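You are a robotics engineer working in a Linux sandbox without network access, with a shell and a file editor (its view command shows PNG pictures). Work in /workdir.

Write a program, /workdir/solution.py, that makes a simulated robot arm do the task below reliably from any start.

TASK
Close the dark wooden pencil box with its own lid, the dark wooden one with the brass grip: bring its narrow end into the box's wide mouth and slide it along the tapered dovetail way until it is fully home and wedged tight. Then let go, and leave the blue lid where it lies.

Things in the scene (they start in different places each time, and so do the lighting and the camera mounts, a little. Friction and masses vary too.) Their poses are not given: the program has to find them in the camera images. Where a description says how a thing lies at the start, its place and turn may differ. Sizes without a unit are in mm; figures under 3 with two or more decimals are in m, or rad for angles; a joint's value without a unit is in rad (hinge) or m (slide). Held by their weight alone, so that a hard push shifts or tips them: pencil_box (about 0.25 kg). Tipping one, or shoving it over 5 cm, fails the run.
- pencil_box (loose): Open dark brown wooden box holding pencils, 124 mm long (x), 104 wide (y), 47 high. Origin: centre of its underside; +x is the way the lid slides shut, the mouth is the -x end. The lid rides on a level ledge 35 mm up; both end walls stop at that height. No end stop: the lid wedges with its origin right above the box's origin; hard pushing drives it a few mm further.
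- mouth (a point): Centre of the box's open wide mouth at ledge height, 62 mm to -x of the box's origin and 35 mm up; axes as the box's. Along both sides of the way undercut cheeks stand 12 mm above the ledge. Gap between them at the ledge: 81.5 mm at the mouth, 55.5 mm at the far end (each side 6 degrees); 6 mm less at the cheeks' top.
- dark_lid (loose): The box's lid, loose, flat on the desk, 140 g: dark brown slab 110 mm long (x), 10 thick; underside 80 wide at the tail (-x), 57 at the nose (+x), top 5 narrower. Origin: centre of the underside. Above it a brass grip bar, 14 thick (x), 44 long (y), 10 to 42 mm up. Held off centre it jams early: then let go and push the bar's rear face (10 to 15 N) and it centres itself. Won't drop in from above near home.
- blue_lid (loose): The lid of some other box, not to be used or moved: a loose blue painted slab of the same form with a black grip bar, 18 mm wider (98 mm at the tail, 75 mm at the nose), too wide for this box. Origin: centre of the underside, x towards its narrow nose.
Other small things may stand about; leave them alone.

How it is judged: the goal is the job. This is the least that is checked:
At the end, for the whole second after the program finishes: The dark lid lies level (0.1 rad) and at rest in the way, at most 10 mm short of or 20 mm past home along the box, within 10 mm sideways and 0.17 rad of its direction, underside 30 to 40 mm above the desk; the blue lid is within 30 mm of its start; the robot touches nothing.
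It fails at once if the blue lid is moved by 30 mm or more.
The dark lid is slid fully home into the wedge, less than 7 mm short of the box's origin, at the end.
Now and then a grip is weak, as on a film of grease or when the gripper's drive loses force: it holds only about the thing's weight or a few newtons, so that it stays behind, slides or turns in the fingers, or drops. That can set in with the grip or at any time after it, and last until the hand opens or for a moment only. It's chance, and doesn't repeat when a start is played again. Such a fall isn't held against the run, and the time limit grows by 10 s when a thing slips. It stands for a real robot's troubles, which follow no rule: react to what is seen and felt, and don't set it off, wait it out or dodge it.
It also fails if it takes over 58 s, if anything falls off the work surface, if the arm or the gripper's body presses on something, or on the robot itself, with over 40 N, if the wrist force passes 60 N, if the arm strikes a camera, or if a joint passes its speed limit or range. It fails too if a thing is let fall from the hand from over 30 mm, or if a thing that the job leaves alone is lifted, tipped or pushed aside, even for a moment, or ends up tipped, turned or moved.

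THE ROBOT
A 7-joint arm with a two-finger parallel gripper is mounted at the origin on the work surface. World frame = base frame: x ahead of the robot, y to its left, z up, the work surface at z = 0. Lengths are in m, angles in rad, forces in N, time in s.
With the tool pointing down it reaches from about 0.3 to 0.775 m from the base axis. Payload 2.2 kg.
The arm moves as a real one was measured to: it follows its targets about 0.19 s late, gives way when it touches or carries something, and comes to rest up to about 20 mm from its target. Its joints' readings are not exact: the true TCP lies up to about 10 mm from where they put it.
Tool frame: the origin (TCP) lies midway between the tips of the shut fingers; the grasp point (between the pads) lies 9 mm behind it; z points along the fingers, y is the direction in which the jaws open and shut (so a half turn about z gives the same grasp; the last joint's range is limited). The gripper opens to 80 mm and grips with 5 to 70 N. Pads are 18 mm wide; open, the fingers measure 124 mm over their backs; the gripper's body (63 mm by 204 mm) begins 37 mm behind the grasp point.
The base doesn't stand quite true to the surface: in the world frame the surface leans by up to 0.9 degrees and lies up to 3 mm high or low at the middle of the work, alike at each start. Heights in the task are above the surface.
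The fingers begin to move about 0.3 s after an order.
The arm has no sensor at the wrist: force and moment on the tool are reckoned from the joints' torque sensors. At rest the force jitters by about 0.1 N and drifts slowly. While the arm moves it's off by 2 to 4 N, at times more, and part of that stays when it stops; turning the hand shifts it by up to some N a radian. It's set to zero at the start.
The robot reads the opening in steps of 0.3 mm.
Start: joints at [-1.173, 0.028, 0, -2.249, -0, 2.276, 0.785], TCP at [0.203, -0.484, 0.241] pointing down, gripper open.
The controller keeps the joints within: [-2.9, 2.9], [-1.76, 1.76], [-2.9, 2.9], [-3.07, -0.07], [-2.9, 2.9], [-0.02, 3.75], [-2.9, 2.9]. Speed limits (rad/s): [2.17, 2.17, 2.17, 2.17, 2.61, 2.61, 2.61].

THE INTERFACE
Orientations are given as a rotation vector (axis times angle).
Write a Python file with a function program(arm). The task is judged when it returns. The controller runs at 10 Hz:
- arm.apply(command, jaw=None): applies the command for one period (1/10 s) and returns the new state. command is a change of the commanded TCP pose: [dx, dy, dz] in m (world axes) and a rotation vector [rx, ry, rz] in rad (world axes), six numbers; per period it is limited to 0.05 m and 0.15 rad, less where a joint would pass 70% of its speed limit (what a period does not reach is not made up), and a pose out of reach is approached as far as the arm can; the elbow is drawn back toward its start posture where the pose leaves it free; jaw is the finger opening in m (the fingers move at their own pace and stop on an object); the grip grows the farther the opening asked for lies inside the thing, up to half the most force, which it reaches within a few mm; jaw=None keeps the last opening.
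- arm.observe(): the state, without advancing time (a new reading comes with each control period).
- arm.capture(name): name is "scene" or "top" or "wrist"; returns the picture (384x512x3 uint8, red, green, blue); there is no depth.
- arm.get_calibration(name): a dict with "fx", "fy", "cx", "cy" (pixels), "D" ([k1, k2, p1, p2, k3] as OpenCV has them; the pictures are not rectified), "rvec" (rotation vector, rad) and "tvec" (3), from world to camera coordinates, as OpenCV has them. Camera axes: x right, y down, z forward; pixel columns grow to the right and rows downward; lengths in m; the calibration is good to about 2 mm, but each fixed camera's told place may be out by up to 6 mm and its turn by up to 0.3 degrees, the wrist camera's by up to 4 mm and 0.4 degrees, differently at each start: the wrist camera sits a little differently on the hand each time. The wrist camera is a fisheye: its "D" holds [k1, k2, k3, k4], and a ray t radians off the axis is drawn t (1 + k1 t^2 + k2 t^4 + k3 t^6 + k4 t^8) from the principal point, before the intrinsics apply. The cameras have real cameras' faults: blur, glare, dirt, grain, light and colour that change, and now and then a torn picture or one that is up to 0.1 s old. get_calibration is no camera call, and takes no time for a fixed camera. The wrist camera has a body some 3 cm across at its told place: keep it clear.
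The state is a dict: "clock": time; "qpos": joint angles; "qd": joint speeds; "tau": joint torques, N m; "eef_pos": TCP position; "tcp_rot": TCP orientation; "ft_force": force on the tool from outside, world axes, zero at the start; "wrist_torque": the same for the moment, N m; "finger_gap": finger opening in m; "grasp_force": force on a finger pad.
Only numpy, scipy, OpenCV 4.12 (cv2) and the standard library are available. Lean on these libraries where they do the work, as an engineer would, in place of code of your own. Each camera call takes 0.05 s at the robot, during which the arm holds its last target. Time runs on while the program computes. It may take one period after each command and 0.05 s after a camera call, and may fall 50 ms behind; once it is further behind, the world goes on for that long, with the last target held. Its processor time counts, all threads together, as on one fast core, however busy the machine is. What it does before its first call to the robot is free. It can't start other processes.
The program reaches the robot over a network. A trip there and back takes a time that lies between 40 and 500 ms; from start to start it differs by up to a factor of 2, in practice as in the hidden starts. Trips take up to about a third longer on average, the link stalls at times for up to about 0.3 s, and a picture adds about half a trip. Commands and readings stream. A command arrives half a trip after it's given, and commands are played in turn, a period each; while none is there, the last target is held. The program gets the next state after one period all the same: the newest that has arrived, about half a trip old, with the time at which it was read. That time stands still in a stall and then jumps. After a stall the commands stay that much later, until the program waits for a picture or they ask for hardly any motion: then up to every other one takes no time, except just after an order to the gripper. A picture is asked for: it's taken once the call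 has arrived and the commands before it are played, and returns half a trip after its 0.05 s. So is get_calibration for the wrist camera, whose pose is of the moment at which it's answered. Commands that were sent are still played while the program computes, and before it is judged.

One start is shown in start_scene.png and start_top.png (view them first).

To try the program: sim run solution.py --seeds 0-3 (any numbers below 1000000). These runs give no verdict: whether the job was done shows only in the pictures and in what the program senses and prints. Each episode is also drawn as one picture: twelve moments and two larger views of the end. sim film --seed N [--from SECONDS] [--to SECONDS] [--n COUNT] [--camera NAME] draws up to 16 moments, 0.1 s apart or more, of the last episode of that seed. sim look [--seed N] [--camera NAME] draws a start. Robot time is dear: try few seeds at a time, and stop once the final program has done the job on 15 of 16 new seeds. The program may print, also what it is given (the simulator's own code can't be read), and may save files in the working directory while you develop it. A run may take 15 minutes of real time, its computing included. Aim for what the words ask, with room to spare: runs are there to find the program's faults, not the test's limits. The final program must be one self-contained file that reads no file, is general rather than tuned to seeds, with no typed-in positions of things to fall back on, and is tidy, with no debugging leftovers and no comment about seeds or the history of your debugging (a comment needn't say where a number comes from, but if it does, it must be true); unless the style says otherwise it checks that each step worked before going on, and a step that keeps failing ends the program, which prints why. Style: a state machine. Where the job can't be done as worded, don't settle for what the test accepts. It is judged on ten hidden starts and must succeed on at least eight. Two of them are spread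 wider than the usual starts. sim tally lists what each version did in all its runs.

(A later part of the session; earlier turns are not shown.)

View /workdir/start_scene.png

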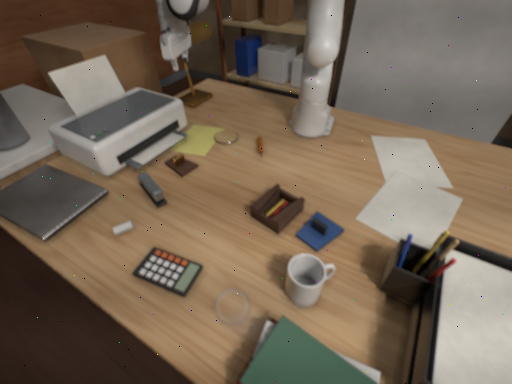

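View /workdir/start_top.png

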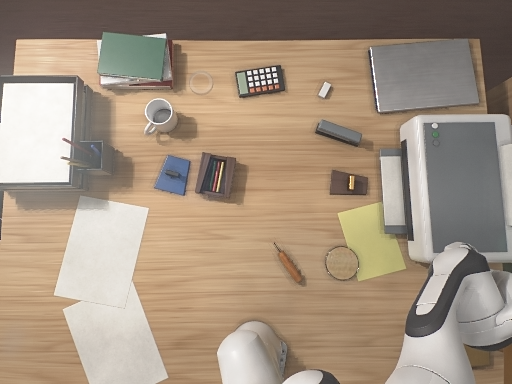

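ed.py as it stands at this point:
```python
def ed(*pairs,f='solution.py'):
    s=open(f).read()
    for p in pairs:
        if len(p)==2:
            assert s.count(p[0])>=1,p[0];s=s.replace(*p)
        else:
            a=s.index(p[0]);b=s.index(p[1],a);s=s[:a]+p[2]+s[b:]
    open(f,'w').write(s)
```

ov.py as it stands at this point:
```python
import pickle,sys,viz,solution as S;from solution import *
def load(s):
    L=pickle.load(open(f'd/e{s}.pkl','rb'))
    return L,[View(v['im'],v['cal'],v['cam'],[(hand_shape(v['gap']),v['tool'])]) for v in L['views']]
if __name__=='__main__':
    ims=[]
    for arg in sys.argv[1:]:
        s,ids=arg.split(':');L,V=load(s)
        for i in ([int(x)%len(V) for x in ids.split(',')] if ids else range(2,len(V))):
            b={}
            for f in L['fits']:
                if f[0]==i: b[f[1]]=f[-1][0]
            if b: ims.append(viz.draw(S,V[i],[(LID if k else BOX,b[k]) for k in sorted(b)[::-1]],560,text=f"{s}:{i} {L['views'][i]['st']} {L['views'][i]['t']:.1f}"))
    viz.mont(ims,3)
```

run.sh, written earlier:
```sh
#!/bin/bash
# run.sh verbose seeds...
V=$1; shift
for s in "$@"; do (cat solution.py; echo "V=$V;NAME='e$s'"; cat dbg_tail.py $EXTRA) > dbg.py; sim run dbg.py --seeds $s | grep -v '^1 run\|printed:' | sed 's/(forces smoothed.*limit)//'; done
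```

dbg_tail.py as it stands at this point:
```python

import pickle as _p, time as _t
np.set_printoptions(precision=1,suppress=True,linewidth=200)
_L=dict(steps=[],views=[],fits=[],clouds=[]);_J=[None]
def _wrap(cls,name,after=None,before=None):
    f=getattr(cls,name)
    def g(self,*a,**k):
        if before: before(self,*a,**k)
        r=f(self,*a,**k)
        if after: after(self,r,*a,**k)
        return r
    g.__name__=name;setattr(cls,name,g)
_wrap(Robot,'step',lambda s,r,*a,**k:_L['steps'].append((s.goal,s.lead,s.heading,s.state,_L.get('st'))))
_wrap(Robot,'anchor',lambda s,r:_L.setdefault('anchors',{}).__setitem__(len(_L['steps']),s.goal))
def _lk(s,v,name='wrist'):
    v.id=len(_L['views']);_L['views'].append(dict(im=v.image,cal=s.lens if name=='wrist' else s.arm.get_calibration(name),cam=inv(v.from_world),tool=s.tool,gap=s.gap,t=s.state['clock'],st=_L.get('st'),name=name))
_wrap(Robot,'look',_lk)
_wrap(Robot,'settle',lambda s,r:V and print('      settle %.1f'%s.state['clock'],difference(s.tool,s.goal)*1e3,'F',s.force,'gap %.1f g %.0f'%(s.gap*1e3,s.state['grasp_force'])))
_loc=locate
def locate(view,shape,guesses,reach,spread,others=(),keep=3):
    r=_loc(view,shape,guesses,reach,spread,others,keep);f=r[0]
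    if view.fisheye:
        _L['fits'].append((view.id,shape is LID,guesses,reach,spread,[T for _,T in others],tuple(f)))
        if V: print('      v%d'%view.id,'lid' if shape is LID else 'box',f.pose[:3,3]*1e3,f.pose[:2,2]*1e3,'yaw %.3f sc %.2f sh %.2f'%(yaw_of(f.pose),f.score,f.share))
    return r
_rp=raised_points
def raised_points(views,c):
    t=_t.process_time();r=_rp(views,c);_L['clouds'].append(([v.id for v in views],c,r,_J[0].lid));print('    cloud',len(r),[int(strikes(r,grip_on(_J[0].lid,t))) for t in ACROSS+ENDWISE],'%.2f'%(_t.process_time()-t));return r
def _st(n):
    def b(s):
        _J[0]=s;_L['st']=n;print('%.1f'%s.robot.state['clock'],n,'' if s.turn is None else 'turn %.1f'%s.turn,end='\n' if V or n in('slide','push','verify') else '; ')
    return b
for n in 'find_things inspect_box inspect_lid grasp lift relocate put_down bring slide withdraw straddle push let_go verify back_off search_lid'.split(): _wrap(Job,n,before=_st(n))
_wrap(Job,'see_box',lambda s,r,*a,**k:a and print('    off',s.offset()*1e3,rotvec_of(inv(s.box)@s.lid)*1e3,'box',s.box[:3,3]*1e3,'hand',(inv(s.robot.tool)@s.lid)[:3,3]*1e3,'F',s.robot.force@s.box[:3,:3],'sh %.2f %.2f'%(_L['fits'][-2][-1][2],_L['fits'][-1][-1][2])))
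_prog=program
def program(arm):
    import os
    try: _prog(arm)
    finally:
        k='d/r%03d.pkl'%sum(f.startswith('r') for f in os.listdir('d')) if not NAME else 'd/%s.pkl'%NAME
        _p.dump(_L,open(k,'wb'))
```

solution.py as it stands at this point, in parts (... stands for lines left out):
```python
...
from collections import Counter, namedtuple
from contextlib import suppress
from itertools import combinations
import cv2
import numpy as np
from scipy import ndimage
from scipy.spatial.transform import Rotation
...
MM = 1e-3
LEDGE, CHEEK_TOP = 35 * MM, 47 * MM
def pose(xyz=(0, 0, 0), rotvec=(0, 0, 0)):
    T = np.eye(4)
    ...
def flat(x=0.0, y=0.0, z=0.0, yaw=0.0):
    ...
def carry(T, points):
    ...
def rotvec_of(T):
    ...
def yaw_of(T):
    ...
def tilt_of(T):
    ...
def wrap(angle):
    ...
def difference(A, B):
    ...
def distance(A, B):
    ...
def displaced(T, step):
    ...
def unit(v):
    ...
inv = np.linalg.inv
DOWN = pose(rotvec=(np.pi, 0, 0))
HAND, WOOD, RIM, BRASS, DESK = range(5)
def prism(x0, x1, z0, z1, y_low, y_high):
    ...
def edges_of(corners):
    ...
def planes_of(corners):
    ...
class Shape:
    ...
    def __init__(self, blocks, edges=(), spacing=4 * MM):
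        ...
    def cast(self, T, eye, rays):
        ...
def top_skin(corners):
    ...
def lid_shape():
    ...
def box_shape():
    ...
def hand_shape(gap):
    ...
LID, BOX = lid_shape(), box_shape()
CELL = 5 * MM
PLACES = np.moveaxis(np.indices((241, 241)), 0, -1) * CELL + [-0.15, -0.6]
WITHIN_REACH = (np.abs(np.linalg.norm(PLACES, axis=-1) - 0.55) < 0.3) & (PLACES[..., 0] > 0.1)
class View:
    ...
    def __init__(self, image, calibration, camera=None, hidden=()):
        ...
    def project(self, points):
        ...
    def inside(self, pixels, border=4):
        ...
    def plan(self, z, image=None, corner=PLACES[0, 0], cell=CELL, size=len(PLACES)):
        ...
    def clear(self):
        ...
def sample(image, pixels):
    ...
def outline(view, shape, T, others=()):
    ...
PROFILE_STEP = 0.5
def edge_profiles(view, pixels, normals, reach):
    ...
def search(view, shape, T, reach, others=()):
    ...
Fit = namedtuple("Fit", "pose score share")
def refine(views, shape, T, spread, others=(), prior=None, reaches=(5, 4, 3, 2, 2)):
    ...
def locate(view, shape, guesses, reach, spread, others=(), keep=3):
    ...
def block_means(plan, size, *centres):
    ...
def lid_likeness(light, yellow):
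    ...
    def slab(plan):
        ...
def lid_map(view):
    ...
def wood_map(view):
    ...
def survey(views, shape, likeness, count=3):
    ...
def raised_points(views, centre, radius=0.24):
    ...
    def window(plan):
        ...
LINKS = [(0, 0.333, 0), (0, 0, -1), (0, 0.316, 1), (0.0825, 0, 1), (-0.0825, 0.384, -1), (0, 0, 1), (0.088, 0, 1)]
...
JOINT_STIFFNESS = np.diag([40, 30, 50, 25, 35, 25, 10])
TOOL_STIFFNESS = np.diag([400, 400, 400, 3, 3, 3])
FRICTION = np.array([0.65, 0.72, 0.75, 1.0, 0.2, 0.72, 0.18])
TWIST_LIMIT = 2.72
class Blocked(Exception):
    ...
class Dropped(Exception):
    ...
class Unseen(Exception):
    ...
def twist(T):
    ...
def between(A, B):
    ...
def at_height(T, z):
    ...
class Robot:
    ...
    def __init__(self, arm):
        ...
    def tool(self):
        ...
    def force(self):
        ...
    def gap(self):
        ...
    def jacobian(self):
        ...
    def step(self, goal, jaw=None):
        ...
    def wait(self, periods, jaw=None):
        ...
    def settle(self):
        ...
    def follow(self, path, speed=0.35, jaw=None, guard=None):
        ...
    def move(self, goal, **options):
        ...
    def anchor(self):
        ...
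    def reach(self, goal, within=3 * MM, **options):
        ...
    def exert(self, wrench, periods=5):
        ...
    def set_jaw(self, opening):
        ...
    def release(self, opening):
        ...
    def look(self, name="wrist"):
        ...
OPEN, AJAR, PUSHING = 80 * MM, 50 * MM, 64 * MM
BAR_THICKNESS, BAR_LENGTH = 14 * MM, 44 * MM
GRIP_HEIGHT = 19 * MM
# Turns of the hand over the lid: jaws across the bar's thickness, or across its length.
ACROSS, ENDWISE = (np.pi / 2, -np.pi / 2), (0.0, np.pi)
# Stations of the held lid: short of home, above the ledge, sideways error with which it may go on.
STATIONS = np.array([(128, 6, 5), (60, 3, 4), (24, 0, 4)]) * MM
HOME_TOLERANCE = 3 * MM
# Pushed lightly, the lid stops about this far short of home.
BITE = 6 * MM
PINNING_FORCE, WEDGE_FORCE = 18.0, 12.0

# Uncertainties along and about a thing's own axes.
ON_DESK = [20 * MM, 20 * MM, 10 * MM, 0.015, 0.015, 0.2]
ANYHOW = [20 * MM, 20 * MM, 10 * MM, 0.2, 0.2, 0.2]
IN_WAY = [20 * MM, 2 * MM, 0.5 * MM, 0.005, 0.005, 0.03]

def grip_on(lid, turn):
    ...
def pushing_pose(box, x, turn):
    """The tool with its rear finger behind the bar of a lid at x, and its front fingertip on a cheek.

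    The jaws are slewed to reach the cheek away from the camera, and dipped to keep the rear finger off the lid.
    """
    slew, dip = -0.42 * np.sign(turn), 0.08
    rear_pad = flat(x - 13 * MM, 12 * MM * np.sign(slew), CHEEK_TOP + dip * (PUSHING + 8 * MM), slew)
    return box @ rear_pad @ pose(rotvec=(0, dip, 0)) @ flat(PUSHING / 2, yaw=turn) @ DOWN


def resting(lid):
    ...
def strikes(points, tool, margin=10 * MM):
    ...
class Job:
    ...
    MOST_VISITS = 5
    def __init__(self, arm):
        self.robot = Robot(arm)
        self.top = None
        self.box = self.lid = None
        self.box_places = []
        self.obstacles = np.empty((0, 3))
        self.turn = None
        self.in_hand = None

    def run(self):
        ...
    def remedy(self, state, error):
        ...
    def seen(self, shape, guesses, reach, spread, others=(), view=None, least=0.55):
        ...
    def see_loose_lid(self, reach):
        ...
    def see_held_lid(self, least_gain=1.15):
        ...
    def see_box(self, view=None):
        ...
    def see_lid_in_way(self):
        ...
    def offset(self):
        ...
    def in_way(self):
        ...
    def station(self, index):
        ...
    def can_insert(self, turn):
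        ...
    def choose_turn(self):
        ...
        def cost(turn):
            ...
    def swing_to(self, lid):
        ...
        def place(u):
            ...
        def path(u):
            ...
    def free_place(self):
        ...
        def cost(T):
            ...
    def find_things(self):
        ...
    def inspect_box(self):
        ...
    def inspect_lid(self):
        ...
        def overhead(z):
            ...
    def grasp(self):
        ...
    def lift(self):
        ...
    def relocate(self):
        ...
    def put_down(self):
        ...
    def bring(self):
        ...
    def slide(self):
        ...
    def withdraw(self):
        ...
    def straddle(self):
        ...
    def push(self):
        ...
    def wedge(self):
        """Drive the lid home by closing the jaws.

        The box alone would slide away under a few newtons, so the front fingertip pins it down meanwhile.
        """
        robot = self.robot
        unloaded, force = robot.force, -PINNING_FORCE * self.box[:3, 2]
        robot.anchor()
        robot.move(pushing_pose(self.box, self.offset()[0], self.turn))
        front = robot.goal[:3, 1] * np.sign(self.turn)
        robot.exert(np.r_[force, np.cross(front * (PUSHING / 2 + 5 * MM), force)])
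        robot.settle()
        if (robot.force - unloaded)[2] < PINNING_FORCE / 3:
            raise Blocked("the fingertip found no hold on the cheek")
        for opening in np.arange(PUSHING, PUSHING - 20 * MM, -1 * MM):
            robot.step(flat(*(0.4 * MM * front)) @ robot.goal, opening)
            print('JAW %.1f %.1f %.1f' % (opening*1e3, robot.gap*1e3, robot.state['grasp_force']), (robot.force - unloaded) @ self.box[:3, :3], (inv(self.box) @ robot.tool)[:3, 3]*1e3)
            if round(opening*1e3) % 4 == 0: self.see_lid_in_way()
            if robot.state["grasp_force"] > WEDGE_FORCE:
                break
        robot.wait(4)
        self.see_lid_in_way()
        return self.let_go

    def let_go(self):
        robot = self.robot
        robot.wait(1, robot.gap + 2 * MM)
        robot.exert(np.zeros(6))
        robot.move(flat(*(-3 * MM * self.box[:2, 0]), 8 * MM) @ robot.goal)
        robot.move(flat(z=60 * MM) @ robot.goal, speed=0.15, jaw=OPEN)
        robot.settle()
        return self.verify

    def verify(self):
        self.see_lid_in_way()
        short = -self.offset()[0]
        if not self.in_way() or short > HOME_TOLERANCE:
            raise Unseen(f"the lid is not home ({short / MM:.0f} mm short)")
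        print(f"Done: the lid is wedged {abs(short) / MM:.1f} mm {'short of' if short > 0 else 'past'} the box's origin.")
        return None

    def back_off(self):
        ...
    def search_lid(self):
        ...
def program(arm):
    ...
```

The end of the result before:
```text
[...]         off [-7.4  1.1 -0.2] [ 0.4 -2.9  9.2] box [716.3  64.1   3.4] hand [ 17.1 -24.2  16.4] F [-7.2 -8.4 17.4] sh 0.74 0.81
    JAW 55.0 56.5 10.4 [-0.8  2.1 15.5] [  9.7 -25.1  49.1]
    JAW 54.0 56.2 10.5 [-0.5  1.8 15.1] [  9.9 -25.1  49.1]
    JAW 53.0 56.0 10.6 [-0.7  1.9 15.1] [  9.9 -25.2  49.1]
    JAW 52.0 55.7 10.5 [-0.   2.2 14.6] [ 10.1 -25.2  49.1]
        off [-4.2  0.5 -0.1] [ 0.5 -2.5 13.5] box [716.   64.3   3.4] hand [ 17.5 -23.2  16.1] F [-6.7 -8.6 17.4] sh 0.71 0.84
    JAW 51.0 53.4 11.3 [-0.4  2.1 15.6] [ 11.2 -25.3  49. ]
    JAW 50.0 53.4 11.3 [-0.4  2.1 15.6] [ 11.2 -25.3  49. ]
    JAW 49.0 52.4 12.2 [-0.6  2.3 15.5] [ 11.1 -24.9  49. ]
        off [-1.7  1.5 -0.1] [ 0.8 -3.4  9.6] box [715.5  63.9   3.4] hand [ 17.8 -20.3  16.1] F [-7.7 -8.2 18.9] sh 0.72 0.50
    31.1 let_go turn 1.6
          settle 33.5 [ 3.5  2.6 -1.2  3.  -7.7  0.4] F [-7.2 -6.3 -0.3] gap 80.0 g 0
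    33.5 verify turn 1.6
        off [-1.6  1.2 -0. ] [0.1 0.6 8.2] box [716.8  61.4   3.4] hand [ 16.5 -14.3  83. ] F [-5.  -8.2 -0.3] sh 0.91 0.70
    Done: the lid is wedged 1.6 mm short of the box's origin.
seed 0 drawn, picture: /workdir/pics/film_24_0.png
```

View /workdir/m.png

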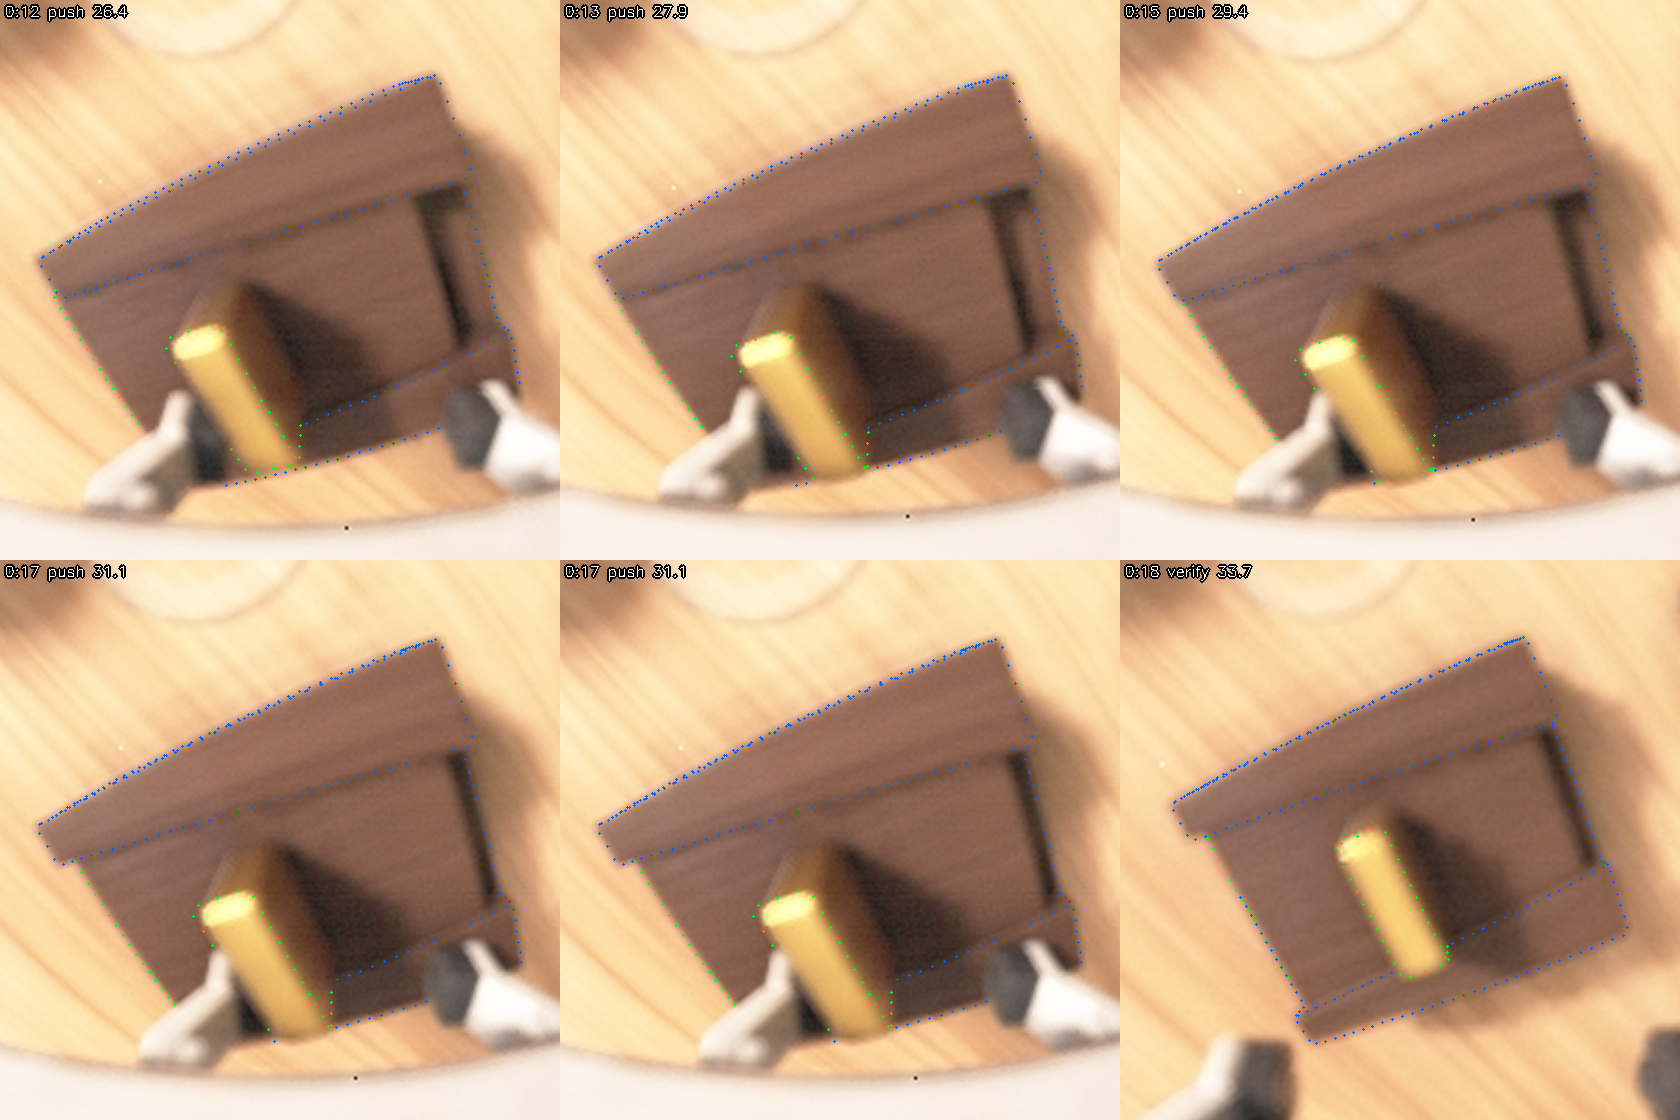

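```bash
cd /workdir; python3 - <<'E'
from ed import ed
ed(('        for opening in np.arange(PUSHING','    def let_go','''        # The grasp force is the mean over both fingers, so it shows half of the push on the bar.
        tight = robot.state["grasp_force"] + WEDGE_FORCE / 2
        for opening in np.arange(PUSHING, PUSHING - 28 * MM, -MM):
            robot.step(flat(*(0.4 * MM * front)) @ robot.goal, opening)
            self.wedged = robot.state["grasp_force"] > tight
            if self.wedged:
                break
        robot.wait(3)
        return self.let_go

'''),
('x - 13 * MM, 12','x - 11 * MM, 12'),('18.0, 12.0','18.0, 10.0'),
('''        self.in_hand = None
''','''        self.in_hand = None
        self.wedged = False
'''),
('''        print(f"Done''','''        if not self.wedged:
            raise Blocked("the lid did not feel tight")
        print(f"Done'''))
ed(('push let_go','push wedge let_go'),("'turn %.1f'%s.turn,","'turn %.1f'%s.turn if n=='grasp' else 'gap %.1f g %.1f'%(s.robot.gap*1e3,s.robot.state['grasp_force']) if n in('let_go','lift') else '',"),f='dbg_tail.py')
E
./run.sh 0 22 58 49
cat > cl.py <<'E'
import sys,viz;from ov import *
ims=[]
for s in sys.argv[1:]:
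    L,V=load(s);ids,c,r,lid=L['clouds'][0];r=raised_points([V[i] for i in ids],c);r=r[np.linalg.norm(r[:,:2]-c[:2],axis=1)>.05]
    print(s,len(r),[int(strikes(r,grip_on(lid,t))) for t in ACROSS+ENDWISE])
    for k in (0,1,2):
        im=V[ids[k]].plan(.08,V[ids[k]].colour*(.4+.6*V[ids[k]].clear()[...,None]),c[:2]-.24,.001,480)[...,::-1].astype(np.uint8).copy()
        if k==0:
            for p in r: cv2.circle(im,(int((p[1]-c[1]+.24)*1e3),int((p[0]-c[0]+.24)*1e3)),1,cv2.applyColorMap(np.uint8([[p[2]/.17*255]]),2)[0,0].tolist(),-1)
            P=carry(grip_on(lid,np.pi/2),np.array([[-32,-102,0],[32,-102,0],[32,102,0],[-32,102,0]])*MM)[:,:2]
            cv2.polylines(im,[((P-c[:2]+.24)*1e3)[:,::-1].astype(np.int32)],True,(0,255,0))
        ims.append(im)
viz.mont(ims if len(ims)<13 else ims[::3],3 if len(ims)<13 else 4)
E
python3 cl.py 0 22 58 49
```

View /workdir/m.png

```text
seed 22: ran (34.69 s, 1.38 s of it while the program computed)
  peaks : {'wrist_N': 24.62, 'joint_speed': 0.5}
    0.0 find_things ; 0.3 inspect_box ; 3.3 inspect_lid ;     cloud 2347 [111, 0, 135, 135] 0.10
    9.0 grasp turn 1.6; 13.4 lift gap 13.9 g 34.9; 14.9 bring ; 20.2 slide 
        off [-142.1    0.1   12.8] [ 0.7  5.8 11.9] box [ 509.5 -118.    -2.7] hand [ 1.9  0.  17. ] F [ 0.7  0.4 -1.3] sh 0.93 0.69
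        off [-126.1   -4.1    7.3] [0.2 1.9 8.1] box [ 510.  -119.    -3.2] hand [ 1.9 -0.  17. ] F [ 2.7  0.9 -0.2] sh 0.91 0.64
        off [-55.3   2.3   1. ] [ 5.2 -2.6 -9.4] box [ 508.1 -119.4   -1.1] hand [ 1.9  0.  17. ] F [ 1.4  1.  -0.9] sh 0.81 0.69
        off [-24.3   0.1   1.6] [-3.3 -1.5 11.2] box [ 508.6 -120.4   -1.4] hand [ 1.9 -0.  17. ] F [1.4 1.8 0.9] sh 0.69 0.60
    25.6 push 
        off [-24.2  -0.3  -0.2] [-0.4 -1.5  5.5] box [ 508.3 -120.7   -1. ] hand [ 0.6 -0.9 18.5] F [1.2 1.8 0.9] sh 0.63 0.65
        off [-7.4  2.4  0.1] [ 0.3 -1.6  1.8] box [ 509.  -123.8   -2.1] hand [ 12.6 -24.   23.8] F [ 1.  -0.6  0.8] sh 0.68 0.55
    28.3 wedge ; 31.0 let_go gap 53.9 g 19.7; 33.2 verify 
        off [-1.3  1.1 -0. ] [0.1 0.4 6.9] box [ 511.  -128.2   -1.8] hand [ 16.  -17.3  84.4] F [ 2.6 -1.   0.5] sh 0.66 0.79
    Done: the lid is wedged 1.3 mm short of the box's origin.
seed 22 drawn, picture: /workdir/pics/film_25_22.png
seed 58: stopped at 58.00 s: out of time (58.0 s, 2.15 s of it while the program computed)
  peaks : {'wrist_N': 21.41, 'joint_speed': 0.52}
    0.0 find_things ; 0.3 inspect_box ; 3.6 inspect_lid ; 6.3 s, inspect_lid: the lid is not where it was expected
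    6.3 search_lid ; 10.6 inspect_lid ; 14.6 s, inspect_lid: the lid is not where it was expected
    14.6 search_lid ; 18.9 inspect_lid ;     cloud 1400 [0, 0, 2, 2] 0.08
    25.7 grasp turn 1.6; 30.0 lift gap 13.9 g 34.9; 31.7 bring ; 35.4 slide 
        off [-137.8   -8.8   14.1] [-42.    4.5  -0.2] box [498.5  56.1   1.4] hand [-1.4 -0.  24.9] F [-2.4 11.5  1.2] sh 0.82 0.62
        off [-123.8    2.4    7.2] [-8.   7.4 -6.1] box [499.2  55.6   1.5] hand [-1.4  0.  24.9] F [-0.4 10.3  0.2] sh 0.81 0.61
        off [-57.5  -0.1   1.8] [-2.  -2.2  2. ] box [498.5  53.8   2. ] hand [-1.4  0.  24.9] F [-3.3 10.5 -0.9] sh 0.82 0.49
        off [-23.3   1.2   1.5] [-24.4   3.4   7.5] box [498.1  53.    2.4] hand [-0.6  0.2 24. ] F [-2.8  9.5  2. ] sh 0.88 0.44
    41.2 push 
        off [-22.5   2.4   0.1] [-0.4  1.3 22.3] box [498.   52.9   2.5] hand [-0.5  0.7 25.6] F [-2.4  9.4  1.2] sh 0.49 0.45
        off [-7.1  0.3 -0.1] [ 0.1 -3.  -5.6] box [498.3  49.9   1.8] hand [ 12.1 -21.7  23.3] F [-1.7  9.3  1.8] sh 0.62 0.48
    44.1 wedge ; 46.8 let_go gap 53.1 g 15.4; 49.3 verify 
    49.7 s, verify: the box is not where it was expected
    49.7 back_off ; 52.6 inspect_lid ; 54.1 straddle ;     off [-3.7  2.   1.1] [0.  0.1 3.1] box [503.7  45.   -1.3] hand [ 13.3  66.4 138.4] F [-1.   9.4  1.1] sh 0.97 0.42
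seed 58 drawn, picture: /workdir/pics/film_26_58.png
seed 49: ran (31.24 s, 1.2 s of it while the program computed)
  peaks : {'wrist_N': 9.81, 'joint_speed': 0.53}
    0.0 find_things ; 0.3 inspect_box ; 3.4 inspect_lid ;     cloud 1610 [214, 214, 118, 0] 0.08
    7.5 grasp turn 3.1; 13.9 lift gap 43.9 g 35.0; 15.5 relocate ; 19.1 put_down ; 23.8 grasp turn 1.6; 28.6 lift gap 13.9 g 34.9; 29.3 s, lift: the lid slipped out of the fingers
    29.3 back_off ; 29.4 s, back_off: the lid slipped out of the fingers
    29.4 back_off ; 29.5 s, back_off: the lid slipped out of the fingers
    29.5 back_off ; 29.6 s, back_off: the lid slipped out of the fingers
    29.6 back_off ; 29.7 s, back_off: the lid slipped out of the fingers
    29.7 back_off ; 29.8 s, back_off: the lid slipped out of the fingers
    Giving up: 'back_off' keeps failing (back_off: the lid slipped out of the fingers).
seed 49 drawn, picture: /workdir/pics/film_27_49.png
0 240 [0, 0, 0, 0]
22 2347 [111, 0, 135, 135]
58 1377 [0, 0, 2, 2]
49 1590 [194, 194, 99, 0]
```

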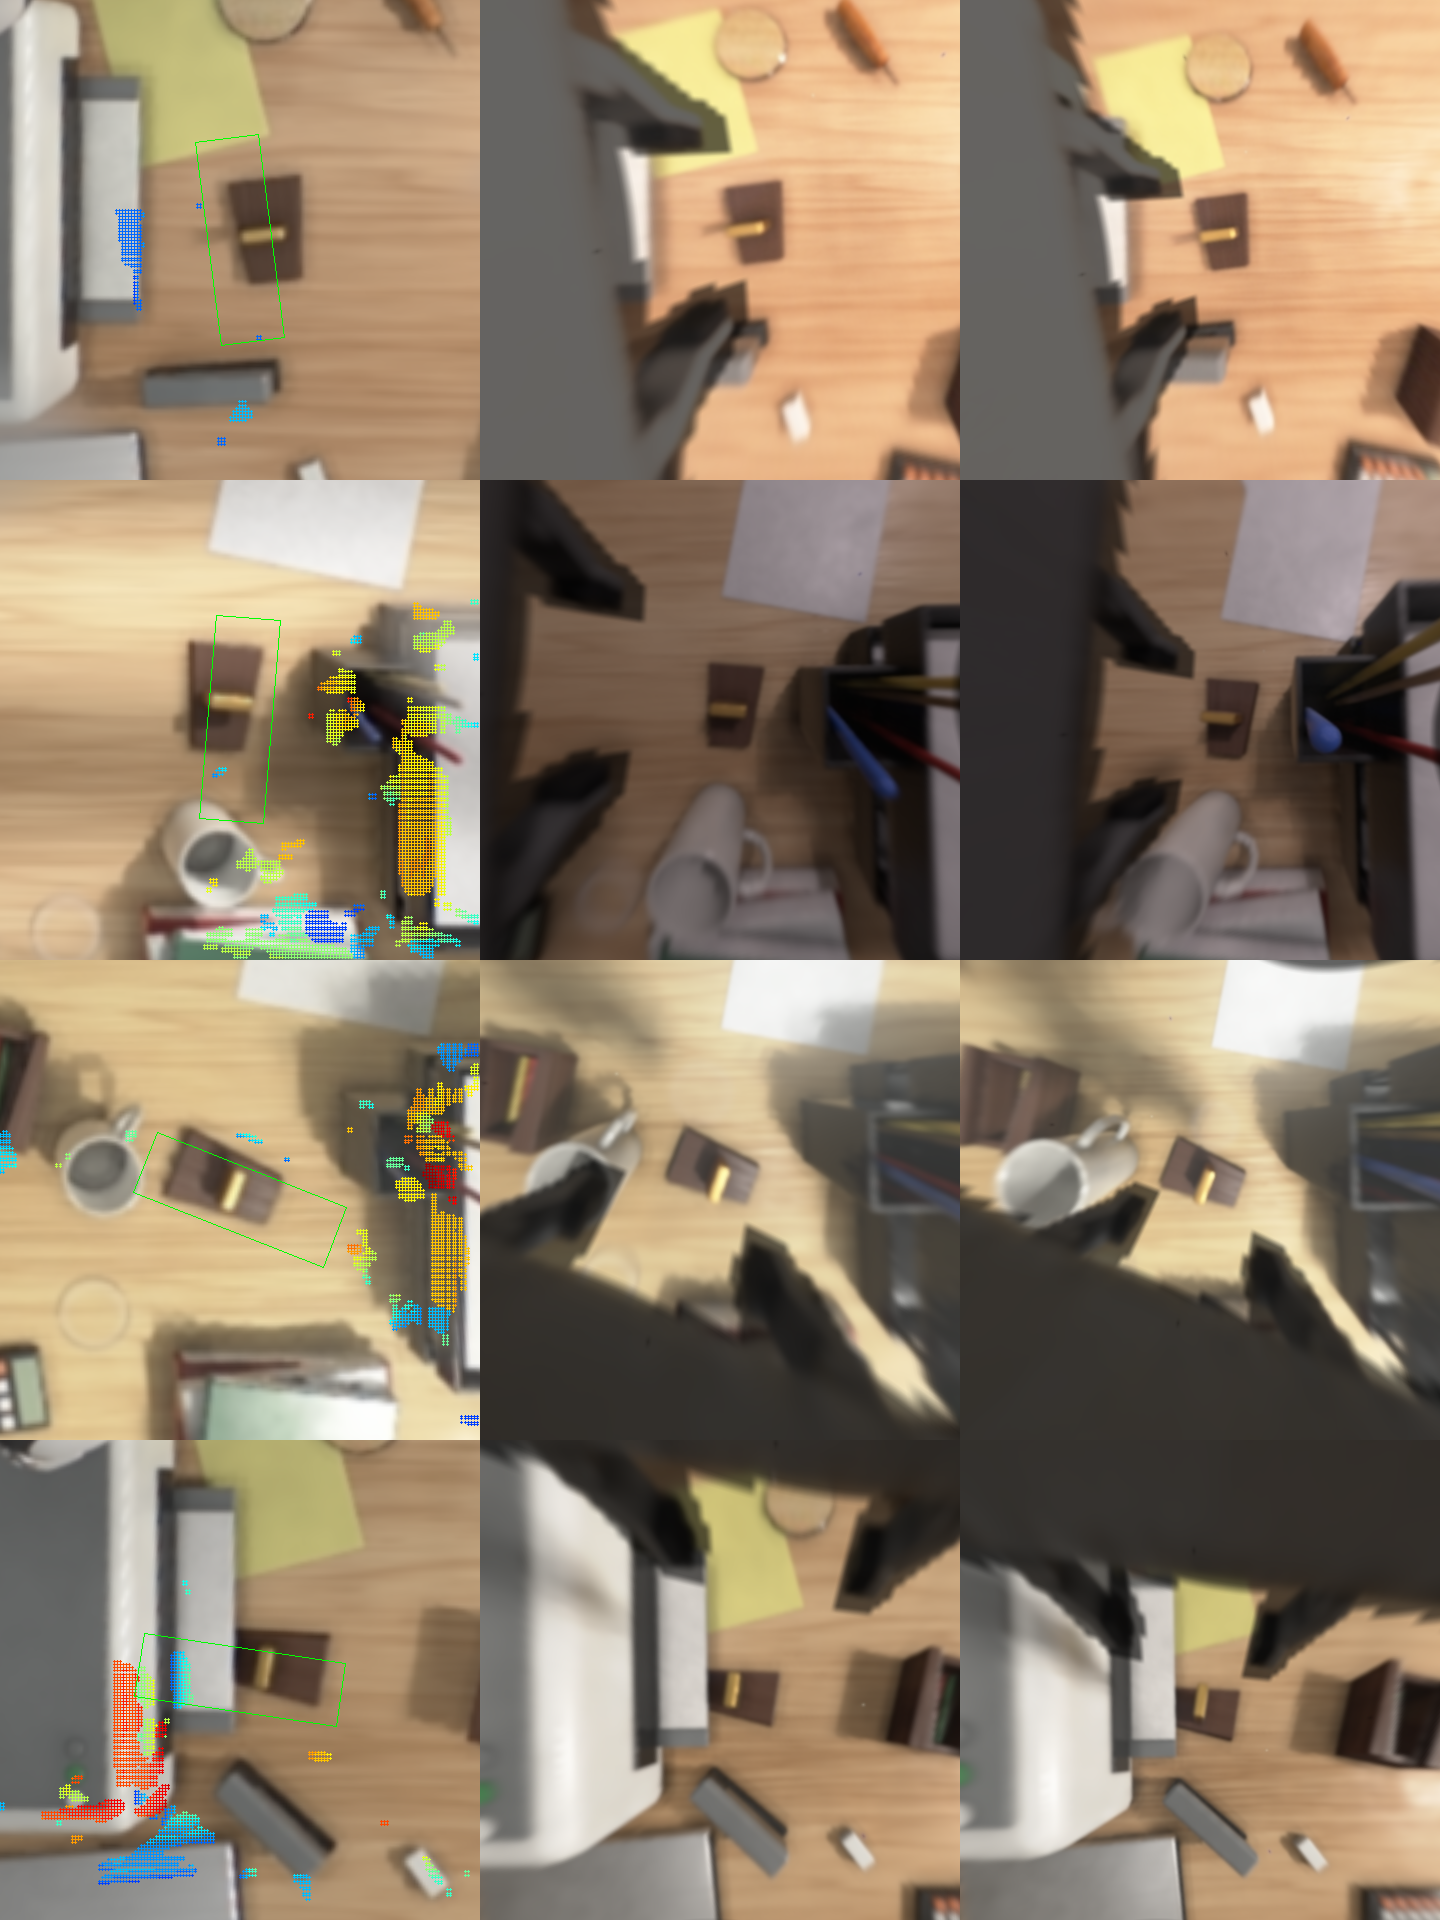

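```bash
cd /workdir; python3 ov.py 58:2,3,6,9,10,12,15,19,20 49:8,9,7; cat > fl.py <<'E'
import sys;from ov import *
np.set_printoptions(precision=1,suppress=True,linewidth=200)
L,V=load(sys.argv[1])
for f in L['fits']:
    T,sc,sh=f[-1];v=L['views'][f[0]];print(f[0],'%.1f'%v['t'],v['st'],'lid' if f[1] else 'box',T[:3,3]*1e3,T[:2,2]*1e3,'%.2f  %.2f %.2f'%(yaw_of(T),sc,sh))
E
python3 fl.py 58
```

View /workdir/m.png

```text
2 3.6 inspect_box box [500.8  50.5   2.5] [-0.8  2.8] -0.19  0.26 0.68
3 6.3 inspect_lid lid [499.4 462.    1.7] [0.3 0.4] 3.04  0.24 0.36
3 6.3 inspect_lid lid [513.9 470.1  19.1] [ 451.8 -333.6] 2.89  0.27 0.38
6 14.6 inspect_lid lid [493.5 463.    1.4] [-0.1 -0.1] 3.04  0.21 0.35
6 14.6 inspect_lid lid [495.  473.9   8.3] [ -22.8 -527.4] 3.06  0.29 0.53
9 23.9 inspect_lid lid [599.8 295.3  19.9] [5.6 9.9] 1.19  0.41 0.79
9 23.9 inspect_lid lid [600.5 293.8  16.9] [ 21.3 105.6] 1.17  0.46 0.69
10 25.7 inspect_lid lid [602.8 297.4  15. ] [ 6.7 13.7] 1.19  0.42 0.81
11 27.3 grasp lid [602.5 298.9  12. ] [12.4 12.8] 1.19  0.33 0.70
12 31.7 lift lid [603.6 297.7  59.9] [ 1.5 14.1] 1.19  0.42 0.73
13 35.6 slide lid [361.6  73.   51.3] [13.2 39. ] -0.19  0.38 0.82
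13 35.6 slide box [498.5  56.1   1.4] [-1.4  2.3] -0.18  0.33 0.62
14 36.7 slide lid [378.1  81.1  44.6] [8.4 3.8] -0.19  0.36 0.81
14 36.7 slide box [499.2  55.6   1.5] [-2.   1.9] -0.18  0.30 0.61
15 38.9 slide lid [442.4  65.   40.2] [0.1 9.9] -0.19  0.34 0.82
15 38.9 slide box [498.5  53.8   2. ] [-2.1  1.4] -0.19  0.25 0.49
16 40.2 slide lid [475.5  58.8  38.9] [ 5.8 24.6] -0.19  0.38 0.88
16 40.2 slide box [498.1  53.    2.4] [-2.1  1.3] -0.20  0.21 0.44
17 41.4 push box [498.   52.9   2.5] [-2.1  1.1] -0.19  0.23 0.45
17 41.4 push lid [476.3  59.6  37.5] [-0.6  1.1] -0.17  0.26 0.49
17 41.4 push box [498.   52.9   2.5] [-2.   0.9] -0.19  0.22 0.45
18 44.1 push box [498.3  50.    1.8] [-1.9  1.2] -0.19  0.21 0.48
18 44.1 push lid [491.3  51.6  36.7] [-4.7  2.1] -0.19  0.32 0.62
18 44.1 push box [498.3  49.9   1.8] [-1.8  1.6] -0.19  0.22 0.48
19 49.5 verify box [500.8  45.2   2.2] [-1.8  1.6] -0.15  0.17 0.38
20 49.7 verify box [500.9  45.2   2.1] [-1.8  1.6] -0.15  0.17 0.38
21 54.1 inspect_lid lid [524.1  72.3  -1.8] [ 0.3 -0.1] -0.34  0.15 0.28
21 54.1 inspect_lid lid [502.4  43.3  33.4] [-39.3  87. ] -0.19  0.47 0.89
22 54.4 straddle box [503.1  45.3  -0.2] [-1.8  1.6] -0.15  0.20 0.45
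22 54.4 straddle lid [500.4  47.7  34.8] [-1.7  1.7] -0.15  0.49 0.97
22 54.4 straddle box [503.7  45.   -1.3] [-1.7  1.8] -0.15  0.20 0.42
```

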